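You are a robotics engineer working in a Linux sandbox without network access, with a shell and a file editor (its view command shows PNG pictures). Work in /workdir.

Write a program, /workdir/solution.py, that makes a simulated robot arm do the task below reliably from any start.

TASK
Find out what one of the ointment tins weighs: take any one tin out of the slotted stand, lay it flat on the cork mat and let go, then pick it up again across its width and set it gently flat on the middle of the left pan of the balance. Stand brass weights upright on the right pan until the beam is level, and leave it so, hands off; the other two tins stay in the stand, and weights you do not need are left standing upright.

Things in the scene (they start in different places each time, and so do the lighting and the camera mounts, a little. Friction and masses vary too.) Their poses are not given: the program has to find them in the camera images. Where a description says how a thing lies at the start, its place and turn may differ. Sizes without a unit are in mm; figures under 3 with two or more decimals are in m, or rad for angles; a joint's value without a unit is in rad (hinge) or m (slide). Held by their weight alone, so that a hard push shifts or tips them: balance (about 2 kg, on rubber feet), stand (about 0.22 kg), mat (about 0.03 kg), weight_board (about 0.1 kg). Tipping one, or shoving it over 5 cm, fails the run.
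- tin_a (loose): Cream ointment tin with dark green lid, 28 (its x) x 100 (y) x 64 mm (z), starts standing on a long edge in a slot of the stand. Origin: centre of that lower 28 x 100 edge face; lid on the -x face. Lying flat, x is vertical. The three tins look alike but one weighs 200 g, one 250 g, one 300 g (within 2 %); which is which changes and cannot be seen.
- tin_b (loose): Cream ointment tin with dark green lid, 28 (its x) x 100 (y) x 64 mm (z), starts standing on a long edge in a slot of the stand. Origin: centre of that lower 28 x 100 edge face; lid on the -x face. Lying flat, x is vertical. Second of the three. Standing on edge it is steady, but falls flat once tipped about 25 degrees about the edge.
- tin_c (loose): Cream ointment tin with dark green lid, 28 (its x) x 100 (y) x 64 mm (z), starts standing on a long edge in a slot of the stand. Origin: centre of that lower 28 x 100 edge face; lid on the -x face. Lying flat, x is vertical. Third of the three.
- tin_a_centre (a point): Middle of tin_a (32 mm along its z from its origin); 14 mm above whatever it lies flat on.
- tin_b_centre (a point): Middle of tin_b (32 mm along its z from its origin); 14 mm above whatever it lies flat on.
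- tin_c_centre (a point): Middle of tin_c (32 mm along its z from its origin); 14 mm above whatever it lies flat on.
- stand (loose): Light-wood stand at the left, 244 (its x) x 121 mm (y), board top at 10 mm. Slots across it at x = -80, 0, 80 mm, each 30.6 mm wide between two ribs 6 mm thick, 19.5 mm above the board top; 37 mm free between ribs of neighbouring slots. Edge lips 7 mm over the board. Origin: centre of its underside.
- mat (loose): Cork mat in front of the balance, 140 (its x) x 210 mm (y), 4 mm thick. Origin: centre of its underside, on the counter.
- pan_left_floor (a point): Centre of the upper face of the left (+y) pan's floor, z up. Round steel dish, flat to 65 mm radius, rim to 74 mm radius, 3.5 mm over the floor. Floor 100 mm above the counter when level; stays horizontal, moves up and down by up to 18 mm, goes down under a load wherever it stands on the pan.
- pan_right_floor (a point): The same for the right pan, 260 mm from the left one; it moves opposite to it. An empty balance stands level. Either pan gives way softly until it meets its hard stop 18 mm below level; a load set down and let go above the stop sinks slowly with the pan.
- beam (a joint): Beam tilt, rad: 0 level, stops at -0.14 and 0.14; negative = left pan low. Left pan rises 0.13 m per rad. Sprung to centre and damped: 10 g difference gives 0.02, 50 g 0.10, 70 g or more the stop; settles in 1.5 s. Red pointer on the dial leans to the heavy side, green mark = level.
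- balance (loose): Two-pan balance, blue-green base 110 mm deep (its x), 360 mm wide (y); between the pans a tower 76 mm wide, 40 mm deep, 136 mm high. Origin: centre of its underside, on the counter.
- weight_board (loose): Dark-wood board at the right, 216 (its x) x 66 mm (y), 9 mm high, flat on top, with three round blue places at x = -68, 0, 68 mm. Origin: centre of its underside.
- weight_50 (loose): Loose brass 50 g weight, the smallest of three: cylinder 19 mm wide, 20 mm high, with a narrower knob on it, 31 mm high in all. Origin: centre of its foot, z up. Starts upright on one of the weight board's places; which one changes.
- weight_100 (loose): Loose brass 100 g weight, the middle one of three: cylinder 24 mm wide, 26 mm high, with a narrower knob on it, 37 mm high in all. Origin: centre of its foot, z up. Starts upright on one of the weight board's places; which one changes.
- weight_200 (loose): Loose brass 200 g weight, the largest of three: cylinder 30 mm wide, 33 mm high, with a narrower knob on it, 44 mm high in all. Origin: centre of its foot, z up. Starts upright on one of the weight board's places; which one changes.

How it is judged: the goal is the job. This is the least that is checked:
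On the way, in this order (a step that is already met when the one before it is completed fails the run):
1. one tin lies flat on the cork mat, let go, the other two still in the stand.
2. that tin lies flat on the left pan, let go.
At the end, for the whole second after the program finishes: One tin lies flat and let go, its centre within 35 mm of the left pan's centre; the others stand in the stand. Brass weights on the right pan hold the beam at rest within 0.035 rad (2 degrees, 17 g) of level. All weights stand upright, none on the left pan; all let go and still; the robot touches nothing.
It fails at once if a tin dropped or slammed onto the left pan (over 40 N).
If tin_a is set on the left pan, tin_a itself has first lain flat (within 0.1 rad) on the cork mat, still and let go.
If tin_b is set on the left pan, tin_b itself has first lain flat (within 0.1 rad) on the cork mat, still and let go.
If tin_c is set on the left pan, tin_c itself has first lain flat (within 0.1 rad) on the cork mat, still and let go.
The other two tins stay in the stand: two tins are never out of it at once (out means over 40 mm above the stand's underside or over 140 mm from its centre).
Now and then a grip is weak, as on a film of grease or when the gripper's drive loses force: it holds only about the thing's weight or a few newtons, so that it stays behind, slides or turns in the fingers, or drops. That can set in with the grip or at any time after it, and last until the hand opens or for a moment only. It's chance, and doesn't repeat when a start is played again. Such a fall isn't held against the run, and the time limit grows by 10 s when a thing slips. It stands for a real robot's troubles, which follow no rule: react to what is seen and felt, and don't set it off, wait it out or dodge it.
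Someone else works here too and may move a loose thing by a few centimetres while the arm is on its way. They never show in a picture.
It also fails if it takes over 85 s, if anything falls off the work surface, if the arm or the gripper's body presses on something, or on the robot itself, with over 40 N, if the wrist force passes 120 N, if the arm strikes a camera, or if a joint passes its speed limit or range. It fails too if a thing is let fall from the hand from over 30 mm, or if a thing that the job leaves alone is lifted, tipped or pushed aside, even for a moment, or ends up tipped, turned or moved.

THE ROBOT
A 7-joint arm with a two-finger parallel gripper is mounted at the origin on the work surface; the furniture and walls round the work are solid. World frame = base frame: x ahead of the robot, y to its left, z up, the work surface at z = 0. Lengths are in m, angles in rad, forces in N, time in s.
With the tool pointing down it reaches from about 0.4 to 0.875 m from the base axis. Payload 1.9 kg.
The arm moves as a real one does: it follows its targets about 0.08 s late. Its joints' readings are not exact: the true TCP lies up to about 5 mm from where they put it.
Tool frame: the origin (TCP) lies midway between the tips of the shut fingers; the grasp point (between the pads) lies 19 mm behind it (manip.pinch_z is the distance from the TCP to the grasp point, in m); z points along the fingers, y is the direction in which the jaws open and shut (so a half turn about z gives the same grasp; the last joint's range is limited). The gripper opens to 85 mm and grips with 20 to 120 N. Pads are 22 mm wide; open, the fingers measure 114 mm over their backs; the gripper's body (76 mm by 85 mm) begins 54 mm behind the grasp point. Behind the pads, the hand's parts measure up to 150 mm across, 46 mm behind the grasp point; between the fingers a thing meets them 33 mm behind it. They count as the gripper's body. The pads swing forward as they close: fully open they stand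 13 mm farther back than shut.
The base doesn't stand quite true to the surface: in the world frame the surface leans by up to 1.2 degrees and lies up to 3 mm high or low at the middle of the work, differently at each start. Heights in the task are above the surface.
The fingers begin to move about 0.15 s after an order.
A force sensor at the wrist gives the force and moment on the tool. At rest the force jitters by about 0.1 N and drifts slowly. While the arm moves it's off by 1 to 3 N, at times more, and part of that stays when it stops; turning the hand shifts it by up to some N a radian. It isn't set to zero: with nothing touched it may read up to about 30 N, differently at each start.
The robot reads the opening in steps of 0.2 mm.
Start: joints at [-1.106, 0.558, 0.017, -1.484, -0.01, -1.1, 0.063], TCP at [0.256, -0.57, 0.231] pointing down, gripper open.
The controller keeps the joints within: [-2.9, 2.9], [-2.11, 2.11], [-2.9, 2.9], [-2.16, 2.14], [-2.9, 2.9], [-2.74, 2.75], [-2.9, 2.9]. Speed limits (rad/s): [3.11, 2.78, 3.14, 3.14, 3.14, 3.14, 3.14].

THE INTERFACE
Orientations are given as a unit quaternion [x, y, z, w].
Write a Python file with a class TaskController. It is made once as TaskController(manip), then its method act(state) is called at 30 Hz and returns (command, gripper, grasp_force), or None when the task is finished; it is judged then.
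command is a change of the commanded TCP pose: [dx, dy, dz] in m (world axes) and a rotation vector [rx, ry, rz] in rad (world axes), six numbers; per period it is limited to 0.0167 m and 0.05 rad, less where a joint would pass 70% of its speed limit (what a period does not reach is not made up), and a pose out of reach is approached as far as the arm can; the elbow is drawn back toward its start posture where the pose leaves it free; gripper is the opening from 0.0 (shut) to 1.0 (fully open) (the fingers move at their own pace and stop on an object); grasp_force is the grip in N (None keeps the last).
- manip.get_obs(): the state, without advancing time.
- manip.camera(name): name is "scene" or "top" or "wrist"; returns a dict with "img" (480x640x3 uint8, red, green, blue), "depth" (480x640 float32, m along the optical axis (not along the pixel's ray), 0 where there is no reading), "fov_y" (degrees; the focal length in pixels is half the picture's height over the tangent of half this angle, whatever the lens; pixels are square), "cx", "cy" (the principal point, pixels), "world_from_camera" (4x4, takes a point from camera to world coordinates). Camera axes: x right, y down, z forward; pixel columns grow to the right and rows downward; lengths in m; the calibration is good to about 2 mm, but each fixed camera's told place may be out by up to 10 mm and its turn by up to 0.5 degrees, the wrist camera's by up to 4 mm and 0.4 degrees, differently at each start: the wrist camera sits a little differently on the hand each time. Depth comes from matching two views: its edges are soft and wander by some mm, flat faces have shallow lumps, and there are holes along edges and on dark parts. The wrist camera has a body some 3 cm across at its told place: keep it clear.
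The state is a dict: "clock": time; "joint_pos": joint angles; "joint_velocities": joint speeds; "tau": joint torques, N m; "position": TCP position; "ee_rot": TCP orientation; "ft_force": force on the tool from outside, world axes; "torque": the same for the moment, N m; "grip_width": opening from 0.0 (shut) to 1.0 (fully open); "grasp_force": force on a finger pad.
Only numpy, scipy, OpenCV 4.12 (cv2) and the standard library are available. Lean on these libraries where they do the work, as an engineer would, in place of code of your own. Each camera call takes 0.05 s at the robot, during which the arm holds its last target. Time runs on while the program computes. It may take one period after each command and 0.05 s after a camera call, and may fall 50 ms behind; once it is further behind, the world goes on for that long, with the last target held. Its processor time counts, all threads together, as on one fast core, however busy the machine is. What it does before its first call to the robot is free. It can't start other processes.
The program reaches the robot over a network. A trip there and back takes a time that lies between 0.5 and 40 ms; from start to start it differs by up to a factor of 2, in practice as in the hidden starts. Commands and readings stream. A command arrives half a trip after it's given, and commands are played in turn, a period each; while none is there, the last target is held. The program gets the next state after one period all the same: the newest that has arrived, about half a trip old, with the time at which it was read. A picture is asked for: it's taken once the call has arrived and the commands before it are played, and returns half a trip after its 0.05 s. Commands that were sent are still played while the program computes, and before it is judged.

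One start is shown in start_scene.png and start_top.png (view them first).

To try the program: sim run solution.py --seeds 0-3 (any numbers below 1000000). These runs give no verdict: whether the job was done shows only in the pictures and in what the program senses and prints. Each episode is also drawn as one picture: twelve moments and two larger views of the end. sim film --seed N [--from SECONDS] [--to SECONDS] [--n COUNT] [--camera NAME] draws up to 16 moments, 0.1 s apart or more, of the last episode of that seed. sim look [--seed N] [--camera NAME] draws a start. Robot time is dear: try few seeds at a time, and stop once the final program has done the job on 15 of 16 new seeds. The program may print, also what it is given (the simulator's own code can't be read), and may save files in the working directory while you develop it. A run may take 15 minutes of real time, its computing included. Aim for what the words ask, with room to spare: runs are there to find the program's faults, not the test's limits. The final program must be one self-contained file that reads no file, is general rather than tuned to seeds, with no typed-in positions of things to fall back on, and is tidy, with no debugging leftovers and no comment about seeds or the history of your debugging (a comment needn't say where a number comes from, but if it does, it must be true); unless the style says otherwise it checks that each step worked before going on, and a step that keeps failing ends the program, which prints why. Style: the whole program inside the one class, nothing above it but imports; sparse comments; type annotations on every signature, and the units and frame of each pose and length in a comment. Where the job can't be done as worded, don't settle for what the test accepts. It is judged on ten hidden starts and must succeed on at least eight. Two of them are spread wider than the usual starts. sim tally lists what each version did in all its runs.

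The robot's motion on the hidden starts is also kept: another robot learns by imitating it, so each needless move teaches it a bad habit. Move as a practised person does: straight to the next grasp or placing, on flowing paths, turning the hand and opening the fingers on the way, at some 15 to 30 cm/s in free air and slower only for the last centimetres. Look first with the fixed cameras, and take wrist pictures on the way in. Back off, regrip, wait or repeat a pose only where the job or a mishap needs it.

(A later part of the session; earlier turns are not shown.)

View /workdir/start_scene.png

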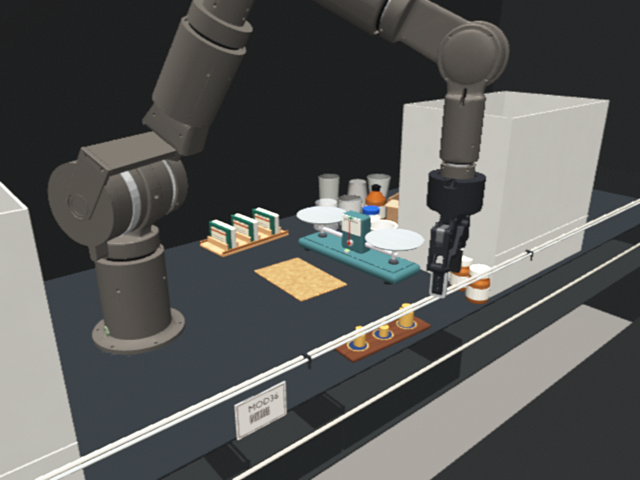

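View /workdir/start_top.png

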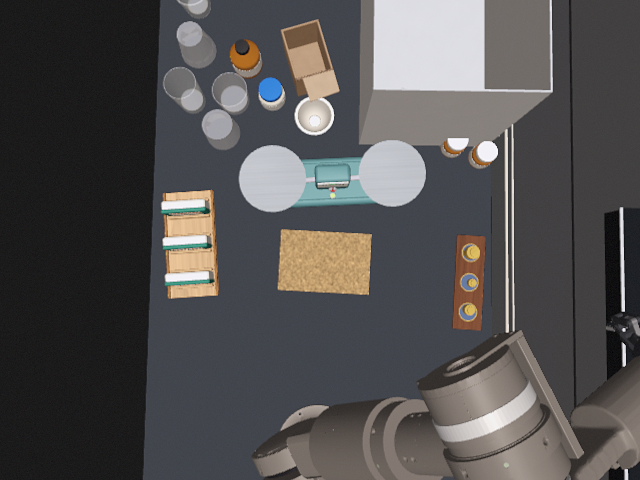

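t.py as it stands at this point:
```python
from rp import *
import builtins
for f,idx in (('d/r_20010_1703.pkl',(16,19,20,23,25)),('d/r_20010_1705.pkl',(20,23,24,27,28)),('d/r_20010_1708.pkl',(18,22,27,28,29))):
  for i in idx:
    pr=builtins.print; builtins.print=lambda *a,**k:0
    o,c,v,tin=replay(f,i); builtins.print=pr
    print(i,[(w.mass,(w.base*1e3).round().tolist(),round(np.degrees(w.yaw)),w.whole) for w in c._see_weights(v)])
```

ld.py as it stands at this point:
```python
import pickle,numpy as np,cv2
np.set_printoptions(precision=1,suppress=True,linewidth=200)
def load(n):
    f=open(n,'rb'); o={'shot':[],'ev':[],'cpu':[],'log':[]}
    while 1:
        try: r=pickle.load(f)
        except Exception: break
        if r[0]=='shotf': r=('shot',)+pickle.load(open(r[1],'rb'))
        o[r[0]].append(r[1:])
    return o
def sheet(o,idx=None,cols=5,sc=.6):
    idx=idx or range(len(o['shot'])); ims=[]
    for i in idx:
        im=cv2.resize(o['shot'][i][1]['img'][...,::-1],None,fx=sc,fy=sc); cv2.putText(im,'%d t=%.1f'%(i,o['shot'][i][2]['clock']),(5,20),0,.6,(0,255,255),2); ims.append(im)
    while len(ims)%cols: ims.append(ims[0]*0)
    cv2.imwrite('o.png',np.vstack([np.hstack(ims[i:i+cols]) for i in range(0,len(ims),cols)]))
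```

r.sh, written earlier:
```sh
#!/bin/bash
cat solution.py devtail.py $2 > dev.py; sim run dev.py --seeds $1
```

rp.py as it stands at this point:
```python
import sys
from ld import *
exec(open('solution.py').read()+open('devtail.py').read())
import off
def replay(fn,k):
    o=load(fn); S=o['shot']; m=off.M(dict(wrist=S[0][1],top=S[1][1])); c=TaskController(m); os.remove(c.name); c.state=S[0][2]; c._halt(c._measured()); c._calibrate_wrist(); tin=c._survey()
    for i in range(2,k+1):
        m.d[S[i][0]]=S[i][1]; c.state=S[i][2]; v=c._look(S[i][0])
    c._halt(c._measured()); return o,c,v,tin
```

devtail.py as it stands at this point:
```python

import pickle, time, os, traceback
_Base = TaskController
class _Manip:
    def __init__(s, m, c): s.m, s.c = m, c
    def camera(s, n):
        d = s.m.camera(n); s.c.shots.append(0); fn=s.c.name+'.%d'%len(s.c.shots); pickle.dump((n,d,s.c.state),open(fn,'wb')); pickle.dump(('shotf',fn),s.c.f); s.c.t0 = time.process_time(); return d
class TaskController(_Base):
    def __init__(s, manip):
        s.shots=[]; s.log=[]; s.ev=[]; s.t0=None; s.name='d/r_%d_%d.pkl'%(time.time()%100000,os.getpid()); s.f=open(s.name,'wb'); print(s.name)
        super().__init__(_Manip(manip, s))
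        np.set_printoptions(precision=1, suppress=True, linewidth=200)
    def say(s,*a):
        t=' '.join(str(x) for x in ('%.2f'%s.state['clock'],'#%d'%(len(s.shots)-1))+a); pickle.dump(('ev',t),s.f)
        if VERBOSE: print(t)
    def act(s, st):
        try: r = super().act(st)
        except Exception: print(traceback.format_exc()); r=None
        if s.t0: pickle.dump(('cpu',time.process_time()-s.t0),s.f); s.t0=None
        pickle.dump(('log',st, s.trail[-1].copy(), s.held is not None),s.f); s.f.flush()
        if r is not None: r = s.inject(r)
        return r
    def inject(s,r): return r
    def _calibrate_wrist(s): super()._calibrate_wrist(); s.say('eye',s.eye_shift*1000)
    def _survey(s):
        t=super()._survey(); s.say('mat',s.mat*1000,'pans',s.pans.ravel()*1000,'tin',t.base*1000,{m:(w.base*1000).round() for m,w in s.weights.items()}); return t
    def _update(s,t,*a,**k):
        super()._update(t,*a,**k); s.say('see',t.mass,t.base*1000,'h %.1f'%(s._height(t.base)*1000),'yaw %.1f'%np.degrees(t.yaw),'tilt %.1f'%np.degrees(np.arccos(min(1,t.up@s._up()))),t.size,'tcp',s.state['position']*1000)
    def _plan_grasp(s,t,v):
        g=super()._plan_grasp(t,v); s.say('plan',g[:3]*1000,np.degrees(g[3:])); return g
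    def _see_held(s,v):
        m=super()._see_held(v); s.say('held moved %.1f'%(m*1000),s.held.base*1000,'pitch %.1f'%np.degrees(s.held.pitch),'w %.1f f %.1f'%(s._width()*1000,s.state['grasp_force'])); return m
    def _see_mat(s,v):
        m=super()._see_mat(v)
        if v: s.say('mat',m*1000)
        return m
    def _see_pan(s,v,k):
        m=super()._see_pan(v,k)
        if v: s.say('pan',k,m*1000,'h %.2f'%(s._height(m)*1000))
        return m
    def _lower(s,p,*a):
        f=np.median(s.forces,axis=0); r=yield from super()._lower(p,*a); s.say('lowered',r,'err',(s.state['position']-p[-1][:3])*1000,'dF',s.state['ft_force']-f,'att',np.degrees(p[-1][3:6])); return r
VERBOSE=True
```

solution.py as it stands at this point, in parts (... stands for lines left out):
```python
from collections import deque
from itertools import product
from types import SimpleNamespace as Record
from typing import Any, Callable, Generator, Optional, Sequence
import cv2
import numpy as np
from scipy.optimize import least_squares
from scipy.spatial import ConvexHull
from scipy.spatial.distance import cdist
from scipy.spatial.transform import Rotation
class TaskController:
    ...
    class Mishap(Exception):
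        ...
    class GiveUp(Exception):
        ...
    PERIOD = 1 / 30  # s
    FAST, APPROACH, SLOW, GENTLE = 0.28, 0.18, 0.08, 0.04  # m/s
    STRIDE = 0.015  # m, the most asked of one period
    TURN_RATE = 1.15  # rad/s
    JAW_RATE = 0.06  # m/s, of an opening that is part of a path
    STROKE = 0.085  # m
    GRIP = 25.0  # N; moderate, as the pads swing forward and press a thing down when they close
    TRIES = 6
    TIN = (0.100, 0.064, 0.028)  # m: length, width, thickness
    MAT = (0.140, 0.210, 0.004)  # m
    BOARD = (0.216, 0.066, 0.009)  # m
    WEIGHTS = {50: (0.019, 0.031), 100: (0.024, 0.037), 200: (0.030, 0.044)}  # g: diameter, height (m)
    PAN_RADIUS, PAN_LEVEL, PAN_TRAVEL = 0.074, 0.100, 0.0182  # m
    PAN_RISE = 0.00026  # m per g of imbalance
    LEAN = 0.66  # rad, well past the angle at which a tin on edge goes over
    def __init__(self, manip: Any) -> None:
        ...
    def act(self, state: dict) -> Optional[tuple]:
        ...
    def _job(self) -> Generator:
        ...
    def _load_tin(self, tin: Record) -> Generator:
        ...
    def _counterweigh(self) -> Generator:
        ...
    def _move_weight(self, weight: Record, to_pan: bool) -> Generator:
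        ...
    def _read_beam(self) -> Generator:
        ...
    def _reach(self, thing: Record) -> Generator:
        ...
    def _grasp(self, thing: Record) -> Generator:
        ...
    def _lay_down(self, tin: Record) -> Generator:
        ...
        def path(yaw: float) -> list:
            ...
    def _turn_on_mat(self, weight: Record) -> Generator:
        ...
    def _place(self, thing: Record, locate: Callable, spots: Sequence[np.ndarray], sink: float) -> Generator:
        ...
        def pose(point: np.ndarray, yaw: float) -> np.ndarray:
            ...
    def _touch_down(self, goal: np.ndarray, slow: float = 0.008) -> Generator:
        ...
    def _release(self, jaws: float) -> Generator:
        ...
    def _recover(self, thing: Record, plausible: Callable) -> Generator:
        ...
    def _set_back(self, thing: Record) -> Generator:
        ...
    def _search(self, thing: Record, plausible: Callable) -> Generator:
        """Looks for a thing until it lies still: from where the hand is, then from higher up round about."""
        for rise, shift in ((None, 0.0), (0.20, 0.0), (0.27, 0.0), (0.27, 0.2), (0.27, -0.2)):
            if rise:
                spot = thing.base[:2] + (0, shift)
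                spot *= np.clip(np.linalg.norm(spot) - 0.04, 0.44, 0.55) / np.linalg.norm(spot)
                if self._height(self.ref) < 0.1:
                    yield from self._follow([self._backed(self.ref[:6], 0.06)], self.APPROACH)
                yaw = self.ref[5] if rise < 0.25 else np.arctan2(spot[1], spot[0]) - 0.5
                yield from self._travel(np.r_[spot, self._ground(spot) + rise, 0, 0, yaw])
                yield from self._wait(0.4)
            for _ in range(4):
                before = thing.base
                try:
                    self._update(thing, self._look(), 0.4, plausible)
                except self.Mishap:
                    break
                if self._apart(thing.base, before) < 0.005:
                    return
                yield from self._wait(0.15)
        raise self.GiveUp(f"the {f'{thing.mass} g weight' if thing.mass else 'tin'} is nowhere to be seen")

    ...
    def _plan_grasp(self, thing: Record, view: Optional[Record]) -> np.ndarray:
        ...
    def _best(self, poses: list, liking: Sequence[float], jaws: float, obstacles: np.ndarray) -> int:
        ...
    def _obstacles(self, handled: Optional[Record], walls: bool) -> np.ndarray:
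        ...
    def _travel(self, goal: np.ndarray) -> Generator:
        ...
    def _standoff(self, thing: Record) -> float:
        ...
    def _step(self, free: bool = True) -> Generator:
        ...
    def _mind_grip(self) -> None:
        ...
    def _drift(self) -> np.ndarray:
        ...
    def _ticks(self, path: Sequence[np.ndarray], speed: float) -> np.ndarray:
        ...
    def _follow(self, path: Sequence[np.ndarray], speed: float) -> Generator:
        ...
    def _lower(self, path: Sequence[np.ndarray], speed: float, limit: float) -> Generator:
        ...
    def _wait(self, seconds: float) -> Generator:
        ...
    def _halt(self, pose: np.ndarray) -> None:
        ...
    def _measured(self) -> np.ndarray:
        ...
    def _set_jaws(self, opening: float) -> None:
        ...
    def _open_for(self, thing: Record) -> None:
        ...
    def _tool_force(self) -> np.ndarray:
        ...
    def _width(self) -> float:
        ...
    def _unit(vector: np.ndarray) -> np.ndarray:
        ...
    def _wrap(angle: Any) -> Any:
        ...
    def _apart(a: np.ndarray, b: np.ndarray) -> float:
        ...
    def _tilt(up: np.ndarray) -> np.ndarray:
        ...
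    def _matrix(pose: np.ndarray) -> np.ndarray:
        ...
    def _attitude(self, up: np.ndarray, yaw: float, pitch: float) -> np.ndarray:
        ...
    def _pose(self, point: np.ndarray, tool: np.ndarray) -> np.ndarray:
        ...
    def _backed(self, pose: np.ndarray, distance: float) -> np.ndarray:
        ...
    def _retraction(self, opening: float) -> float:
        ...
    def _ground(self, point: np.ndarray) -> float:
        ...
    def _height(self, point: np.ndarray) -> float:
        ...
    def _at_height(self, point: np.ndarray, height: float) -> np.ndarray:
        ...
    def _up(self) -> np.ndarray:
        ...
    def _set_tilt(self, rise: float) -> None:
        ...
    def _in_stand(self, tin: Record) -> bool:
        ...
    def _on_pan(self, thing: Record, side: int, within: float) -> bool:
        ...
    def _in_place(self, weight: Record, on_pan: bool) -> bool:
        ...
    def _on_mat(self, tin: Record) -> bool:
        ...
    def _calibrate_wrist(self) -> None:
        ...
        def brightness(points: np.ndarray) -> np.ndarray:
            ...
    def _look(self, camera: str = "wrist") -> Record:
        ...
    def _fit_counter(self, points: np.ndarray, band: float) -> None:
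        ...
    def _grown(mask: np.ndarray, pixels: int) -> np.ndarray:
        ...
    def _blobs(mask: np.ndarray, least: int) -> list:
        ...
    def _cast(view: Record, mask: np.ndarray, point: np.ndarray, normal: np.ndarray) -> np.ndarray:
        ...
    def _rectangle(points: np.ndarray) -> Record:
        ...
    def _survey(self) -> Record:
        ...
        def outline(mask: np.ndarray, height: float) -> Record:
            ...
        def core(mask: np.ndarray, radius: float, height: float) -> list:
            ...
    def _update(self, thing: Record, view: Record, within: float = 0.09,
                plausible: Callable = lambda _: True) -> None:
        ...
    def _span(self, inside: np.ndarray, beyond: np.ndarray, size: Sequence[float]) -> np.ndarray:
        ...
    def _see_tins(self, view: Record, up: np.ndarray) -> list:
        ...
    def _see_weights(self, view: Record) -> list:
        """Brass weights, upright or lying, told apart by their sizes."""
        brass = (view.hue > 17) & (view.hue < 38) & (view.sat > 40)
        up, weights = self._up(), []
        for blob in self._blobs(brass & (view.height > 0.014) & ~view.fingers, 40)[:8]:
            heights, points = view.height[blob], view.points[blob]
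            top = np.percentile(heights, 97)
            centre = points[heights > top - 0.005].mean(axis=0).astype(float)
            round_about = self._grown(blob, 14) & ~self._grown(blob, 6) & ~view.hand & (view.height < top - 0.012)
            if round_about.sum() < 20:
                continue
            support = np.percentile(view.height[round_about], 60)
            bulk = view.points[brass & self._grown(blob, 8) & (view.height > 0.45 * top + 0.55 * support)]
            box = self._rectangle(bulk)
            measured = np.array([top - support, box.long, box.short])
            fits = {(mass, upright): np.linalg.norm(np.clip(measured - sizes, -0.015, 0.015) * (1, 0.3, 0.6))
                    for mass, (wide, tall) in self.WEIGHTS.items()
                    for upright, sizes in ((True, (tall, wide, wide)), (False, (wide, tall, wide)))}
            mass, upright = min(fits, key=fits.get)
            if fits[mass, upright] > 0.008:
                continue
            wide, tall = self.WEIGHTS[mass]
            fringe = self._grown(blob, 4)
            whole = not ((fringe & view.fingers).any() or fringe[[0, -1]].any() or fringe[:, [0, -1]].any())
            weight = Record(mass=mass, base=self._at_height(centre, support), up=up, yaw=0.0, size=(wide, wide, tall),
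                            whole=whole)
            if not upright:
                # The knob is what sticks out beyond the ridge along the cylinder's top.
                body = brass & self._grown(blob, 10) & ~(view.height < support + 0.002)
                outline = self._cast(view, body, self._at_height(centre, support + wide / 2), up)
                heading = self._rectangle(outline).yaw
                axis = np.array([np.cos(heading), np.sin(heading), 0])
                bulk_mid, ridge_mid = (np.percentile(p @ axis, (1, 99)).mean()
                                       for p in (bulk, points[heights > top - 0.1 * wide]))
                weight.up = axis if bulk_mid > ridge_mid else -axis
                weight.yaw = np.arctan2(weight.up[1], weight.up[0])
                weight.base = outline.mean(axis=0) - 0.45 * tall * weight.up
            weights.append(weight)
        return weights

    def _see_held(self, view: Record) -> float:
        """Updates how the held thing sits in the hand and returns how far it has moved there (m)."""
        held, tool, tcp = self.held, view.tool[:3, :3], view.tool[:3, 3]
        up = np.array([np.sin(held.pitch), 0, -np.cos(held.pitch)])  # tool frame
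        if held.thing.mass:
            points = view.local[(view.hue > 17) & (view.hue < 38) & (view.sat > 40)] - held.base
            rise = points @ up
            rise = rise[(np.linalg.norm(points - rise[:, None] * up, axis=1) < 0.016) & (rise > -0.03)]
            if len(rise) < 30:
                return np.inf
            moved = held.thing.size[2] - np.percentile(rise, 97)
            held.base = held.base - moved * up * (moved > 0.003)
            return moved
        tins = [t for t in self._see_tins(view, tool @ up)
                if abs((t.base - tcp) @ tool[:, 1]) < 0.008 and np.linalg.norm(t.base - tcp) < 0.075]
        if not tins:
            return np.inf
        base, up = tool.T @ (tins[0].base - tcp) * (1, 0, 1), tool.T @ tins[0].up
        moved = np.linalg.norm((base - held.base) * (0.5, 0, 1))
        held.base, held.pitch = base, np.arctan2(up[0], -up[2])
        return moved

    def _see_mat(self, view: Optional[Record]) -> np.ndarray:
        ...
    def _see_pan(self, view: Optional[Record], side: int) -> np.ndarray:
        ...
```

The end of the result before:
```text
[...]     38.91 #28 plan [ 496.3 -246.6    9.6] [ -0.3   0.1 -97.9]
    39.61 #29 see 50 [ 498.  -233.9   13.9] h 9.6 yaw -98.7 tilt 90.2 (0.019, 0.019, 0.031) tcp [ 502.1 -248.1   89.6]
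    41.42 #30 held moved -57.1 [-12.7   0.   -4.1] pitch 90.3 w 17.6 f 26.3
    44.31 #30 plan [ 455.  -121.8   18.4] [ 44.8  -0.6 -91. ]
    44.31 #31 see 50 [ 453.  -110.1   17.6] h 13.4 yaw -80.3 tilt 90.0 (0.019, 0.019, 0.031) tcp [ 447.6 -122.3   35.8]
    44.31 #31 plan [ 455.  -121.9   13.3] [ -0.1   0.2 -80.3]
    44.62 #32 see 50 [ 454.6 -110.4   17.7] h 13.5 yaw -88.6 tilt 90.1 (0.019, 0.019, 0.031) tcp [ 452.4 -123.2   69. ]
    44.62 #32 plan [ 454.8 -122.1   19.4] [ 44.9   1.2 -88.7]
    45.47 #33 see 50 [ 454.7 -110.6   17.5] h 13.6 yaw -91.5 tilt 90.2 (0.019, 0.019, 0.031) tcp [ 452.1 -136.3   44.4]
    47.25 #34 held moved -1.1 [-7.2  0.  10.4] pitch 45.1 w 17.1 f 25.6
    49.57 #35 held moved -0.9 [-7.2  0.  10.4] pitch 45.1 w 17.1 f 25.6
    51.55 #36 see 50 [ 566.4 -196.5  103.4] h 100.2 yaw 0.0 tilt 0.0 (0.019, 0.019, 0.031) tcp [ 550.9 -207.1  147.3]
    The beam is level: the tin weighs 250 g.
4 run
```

```bash
cd /workdir; cat > t.py <<'E'
from rp import *
o,c,v,tin=replay('d/r_20179_1856.pkl',16)
print(c._see_weights(v)); sheet(o,[15,16],2,1)
brass=(v.hue>17)&(v.hue<38)&(v.sat>40)
for b in c._blobs(brass&(v.height>.014)&~v.fingers,40):
    top=np.percentile(v.height[b],97); ra=c._grown(b,14)&~c._grown(b,6)&~v.hand&(v.height<top-.012); sup=np.percentile(v.height[ra],60); bulk=v.points[brass&c._grown(b,8)&(v.height>.45*top+.55*sup)]
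    print(b.sum(),top*1e3,ra.sum(),sup*1e3,c._rectangle(bulk))
E
python3 t.py | tail -4
```

View /workdir/o.png

```text
556 36.44473 893 9.05694 namespace(centre=array([ 0.4, -0.3]), long=0.030710456892848015, short=0.02221987023949623, yaw=np.float64(1.7722614172688942))
389 45.812634 352 8.420202 namespace(centre=array([ 0.4, -0.3]), long=0.025491373613476753, short=0.01434500515460968, yaw=np.float64(1.8425816365754617))
336 31.555489 649 9.126396 namespace(centre=array([ 0.6, -0.3]), long=0.021184511482715607, short=0.017749110236763954, yaw=np.float64(3.032148317538278))
334 40.754826 589 9.021711 namespace(centre=array([ 0.6, -0.3]), long=0.01974184438586235, short=0.01724167726933956, yaw=np.float64(0.07496239204744139))
```

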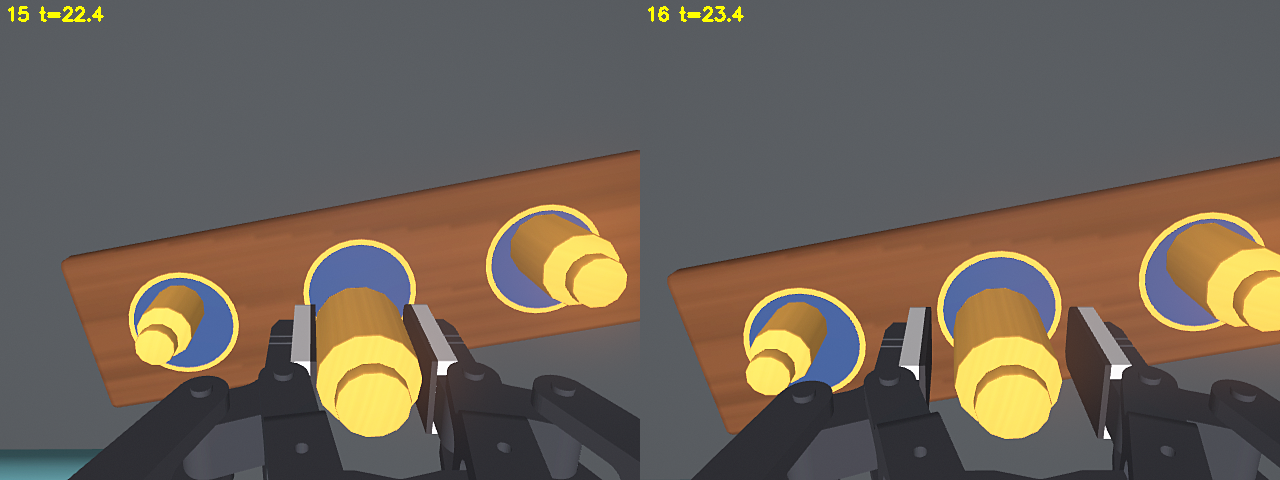

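```bash
cd /workdir; python3 - <<'E'
exec(open('ed.py').read())
rep('''        for blob in self._blobs(brass & (view.height > 0.014) & ~view.fingers, 40)[:8]:
            heights, points = view.height[blob], view.points[blob]
''','''        raised = brass & (view.height > 0.014) & ~view.fingers
        for blob in self._blobs(raised | (brass & np.isnan(view.height)), 40)[:8]:
            heights, points = view.height[blob & raised], view.points[blob & raised]
            if len(points) < 30:
                continue
''')
rep("            whole = not (","            whole = view.eye[2] > centre[2] + 0.14 and not (")
rep('''            rise = rise[(np.linalg.norm(points - rise[:, None] * up, axis=1) < 0.016) & (rise > -0.03)]
''','''            rise = rise[(np.linalg.norm(points - rise[:, None] * up, axis=1) < 0.016)
                        & (np.abs(rise) < held.thing.size[2] + 0.008)]
''')
rep("self._blobs(brass","self._blobs(brass",0)
rep('''        for rise, shift in ((None, 0.0), (0.20, 0.0), (0.27, 0.0), (0.27, 0.2), (0.27, -0.2)):
            if rise:
''','''        for rise, shift in ((None, 0.0), (0.20, 0.0), (0.27, 0.0), (0.27, 0.2), (0.27, -0.2)):
            if rise:
''')
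save()
s=open('devtail.py').read()
s=s.replace("VERBOSE=True","VERBOSE=False")
open('devtail.py','w').write(s)
E
cat > t.py <<'E'
from rp import *
o,c,v,tin=replay('d/r_20179_1856.pkl',16)
print([(w.mass,(w.base*1e3).round().tolist(),round(w.up[2]),w.whole) for w in c._see_weights(v)])
E
python3 t.py | tail -1
cat > sm.py <<'E'
import sys,re
from ld import *
for f in sys.argv[1:]:
    o=load(f); L=o['log']; ev=[e[0] for e in o['ev']]
    t=np.array([l[0]['clock'] for l in L]); g=np.array([l[0]['grasp_force'] for l in L]); h=np.array([l[2] for l in L]); q=np.array([l[0]['joint_pos'] for l in L])
    weak=t[h&(g<17)]
    mv=[float(re.search(r'moved (\S+)',e)[1]) for e in ev if 'held moved' in e]
    pan=[re.search(r'h (\S+)',e)[1] for e in ev if ' pan 1' in e]
    def vec(e): return np.array(re.search(r'\[(.*?)\]',e)[1].split(),float)
    tin=[vec(e) for e in ev if 'see 0' in e]; lp=[vec(e) for e in ev if ' pan 0' in e]
    print(f,'T %.1f'%t[-1],'weak',weak.round(1)[::3],'slide',max(mv or [0]),'pan',pan[-1:], 'tin off %.1f'%np.hypot(*(tin[-1]-lp[-1])[:2]) if lp else '','q3 %.2f q4 %.2f q7 %.2f'%(abs(q[:,2]).max(),q[:,3].min(),abs(q[:,6]).max()),'cpu %.0f'%(1e3*max(o['cpu'])[0]),'shots',len(o['shot']))
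E
cat > rr.sh <<'E'
#!/bin/bash
./r.sh $1 $2 | grep -v drawn | tee last.txt; python3 sm.py $(grep -o 'd/r_.*pkl' last.txt)
E
chmod +x rr.sh; ./rr.sh 8-15
```

```text
[(100, [441.0, -318.0, 22.0], 0, np.False_), (100, [451.0, -306.0, 10.0], 1, np.False_), (50, [574.0, -275.0, 19.0], 0, np.False_), (50, [577.0, -268.0, 9.0], 1, np.False_)]
seed 8: ran (28.14 s)
  peaks (forces smoothed over 0.04 s; joint_speed as a share of its limit): {'wrist_N': 28.17, 'joint_speed': 0.46}; upsets: ['balance was moved 16 mm at 8.2 s']
  printed:
    d/r_20298_1978.pkl
    Tin: it slides in the fingers.
    The beam is level: the tin weighs 200 g.
seed 9: ran (31.52 s)
  peaks (forces smoothed over 0.04 s; joint_speed as a share of its limit): {'wrist_N': 23.44, 'joint_speed': 0.49}
  printed:
    d/r_20298_1982.pkl
    The beam is level: the tin weighs 300 g.
seed 10: ran (1.48 s)
  peaks (forces smoothed over 0.04 s; joint_speed as a share of its limit): {'wrist_N': 0.08, 'joint_speed': 0.0}
  printed:
    d/r_20298_1979.pkl
    Stopped: the tins or the weights are not in the top picture.
seed 11: ran (32.32 s)
  peaks (forces smoothed over 0.04 s; joint_speed as a share of its limit): {'wrist_N': 24.34, 'joint_speed': 0.5}
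  printed:
    d/r_20298_1983.pkl
    The beam is level: the tin weighs 300 g.
seed 12: ran (24.57 s)
  peaks (forces smoothed over 0.04 s; joint_speed as a share of its limit): {'wrist_N': 20.81, 'joint_speed': 0.5}
  printed:
    d/r_20302_2011.pkl
    The beam is level: the tin weighs 200 g.
seed 13: ran (1.47 s)
  peaks (forces smoothed over 0.04 s; joint_speed as a share of its limit): {'wrist_N': 0.03, 'joint_speed': 0.0}
  printed:
    d/r_20323_2033.pkl
    Stopped: the tins or the weights are not in the top picture.
seed 14: ran (24.58 s)
  peaks (forces smoothed over 0.04 s; joint_speed as a share of its limit): {'wrist_N': 21.01, 'joint_speed': 0.46}
  printed:
    d/r_20326_2041.pkl
    The beam is level: the tin weighs 200 g.
seed 15: ran (24.97 s)
  peaks (forces smoothed over 0.04 s; joint_speed as a share of its limit): {'wrist_N': 18.94, 'joint_speed': 0.5}
  printed:
    d/r_20328_2049.pkl
    The beam is level: the tin weighs 200 g.
8 run
d/r_20298_1978.pkl T 26.7 weak [12.5 12.6 12.7 12.8] slide 25.7 pan ['101.38'] tin off 0.6 q3 0.42 q4 -2.14 q7 1.63 cpu 43 shots 20
d/r_20298_1982.pkl T 30.1 weak [] slide 1.2 pan ['100.95'] tin off 0.8 q3 0.46 q4 -2.14 q7 1.30 cpu 44 shots 22
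d/r_20298_1979.pkl T 0.0 weak [] slide 0 pan []  q3 0.02 q4 -1.48 q7 0.06 cpu 36 shots 2
d/r_20298_1983.pkl T 30.9 weak [21.4] slide 4.4 pan ['100.56'] tin off 0.8 q3 0.69 q4 -2.14 q7 1.44 cpu 44 shots 22
d/r_20302_2011.pkl T 23.1 weak [] slide 1.0 pan ['99.23'] tin off 0.4 q3 0.51 q4 -2.14 q7 1.35 cpu 29 shots 16
d/r_20323_2033.pkl T 0.0 weak [] slide 0 pan []  q3 0.02 q4 -1.48 q7 0.06 cpu 44 shots 2
d/r_20326_2041.pkl T 23.2 weak [] slide 1.2 pan ['98.49'] tin off 0.7 q3 0.41 q4 -2.14 q7 1.27 cpu 28 shots 16
d/r_20328_2049.pkl T 23.6 weak [] slide 0.7 pan ['100.91'] tin off 0.6 q3 0.52 q4 -2.14 q7 1.46 cpu 36 shots 16
```

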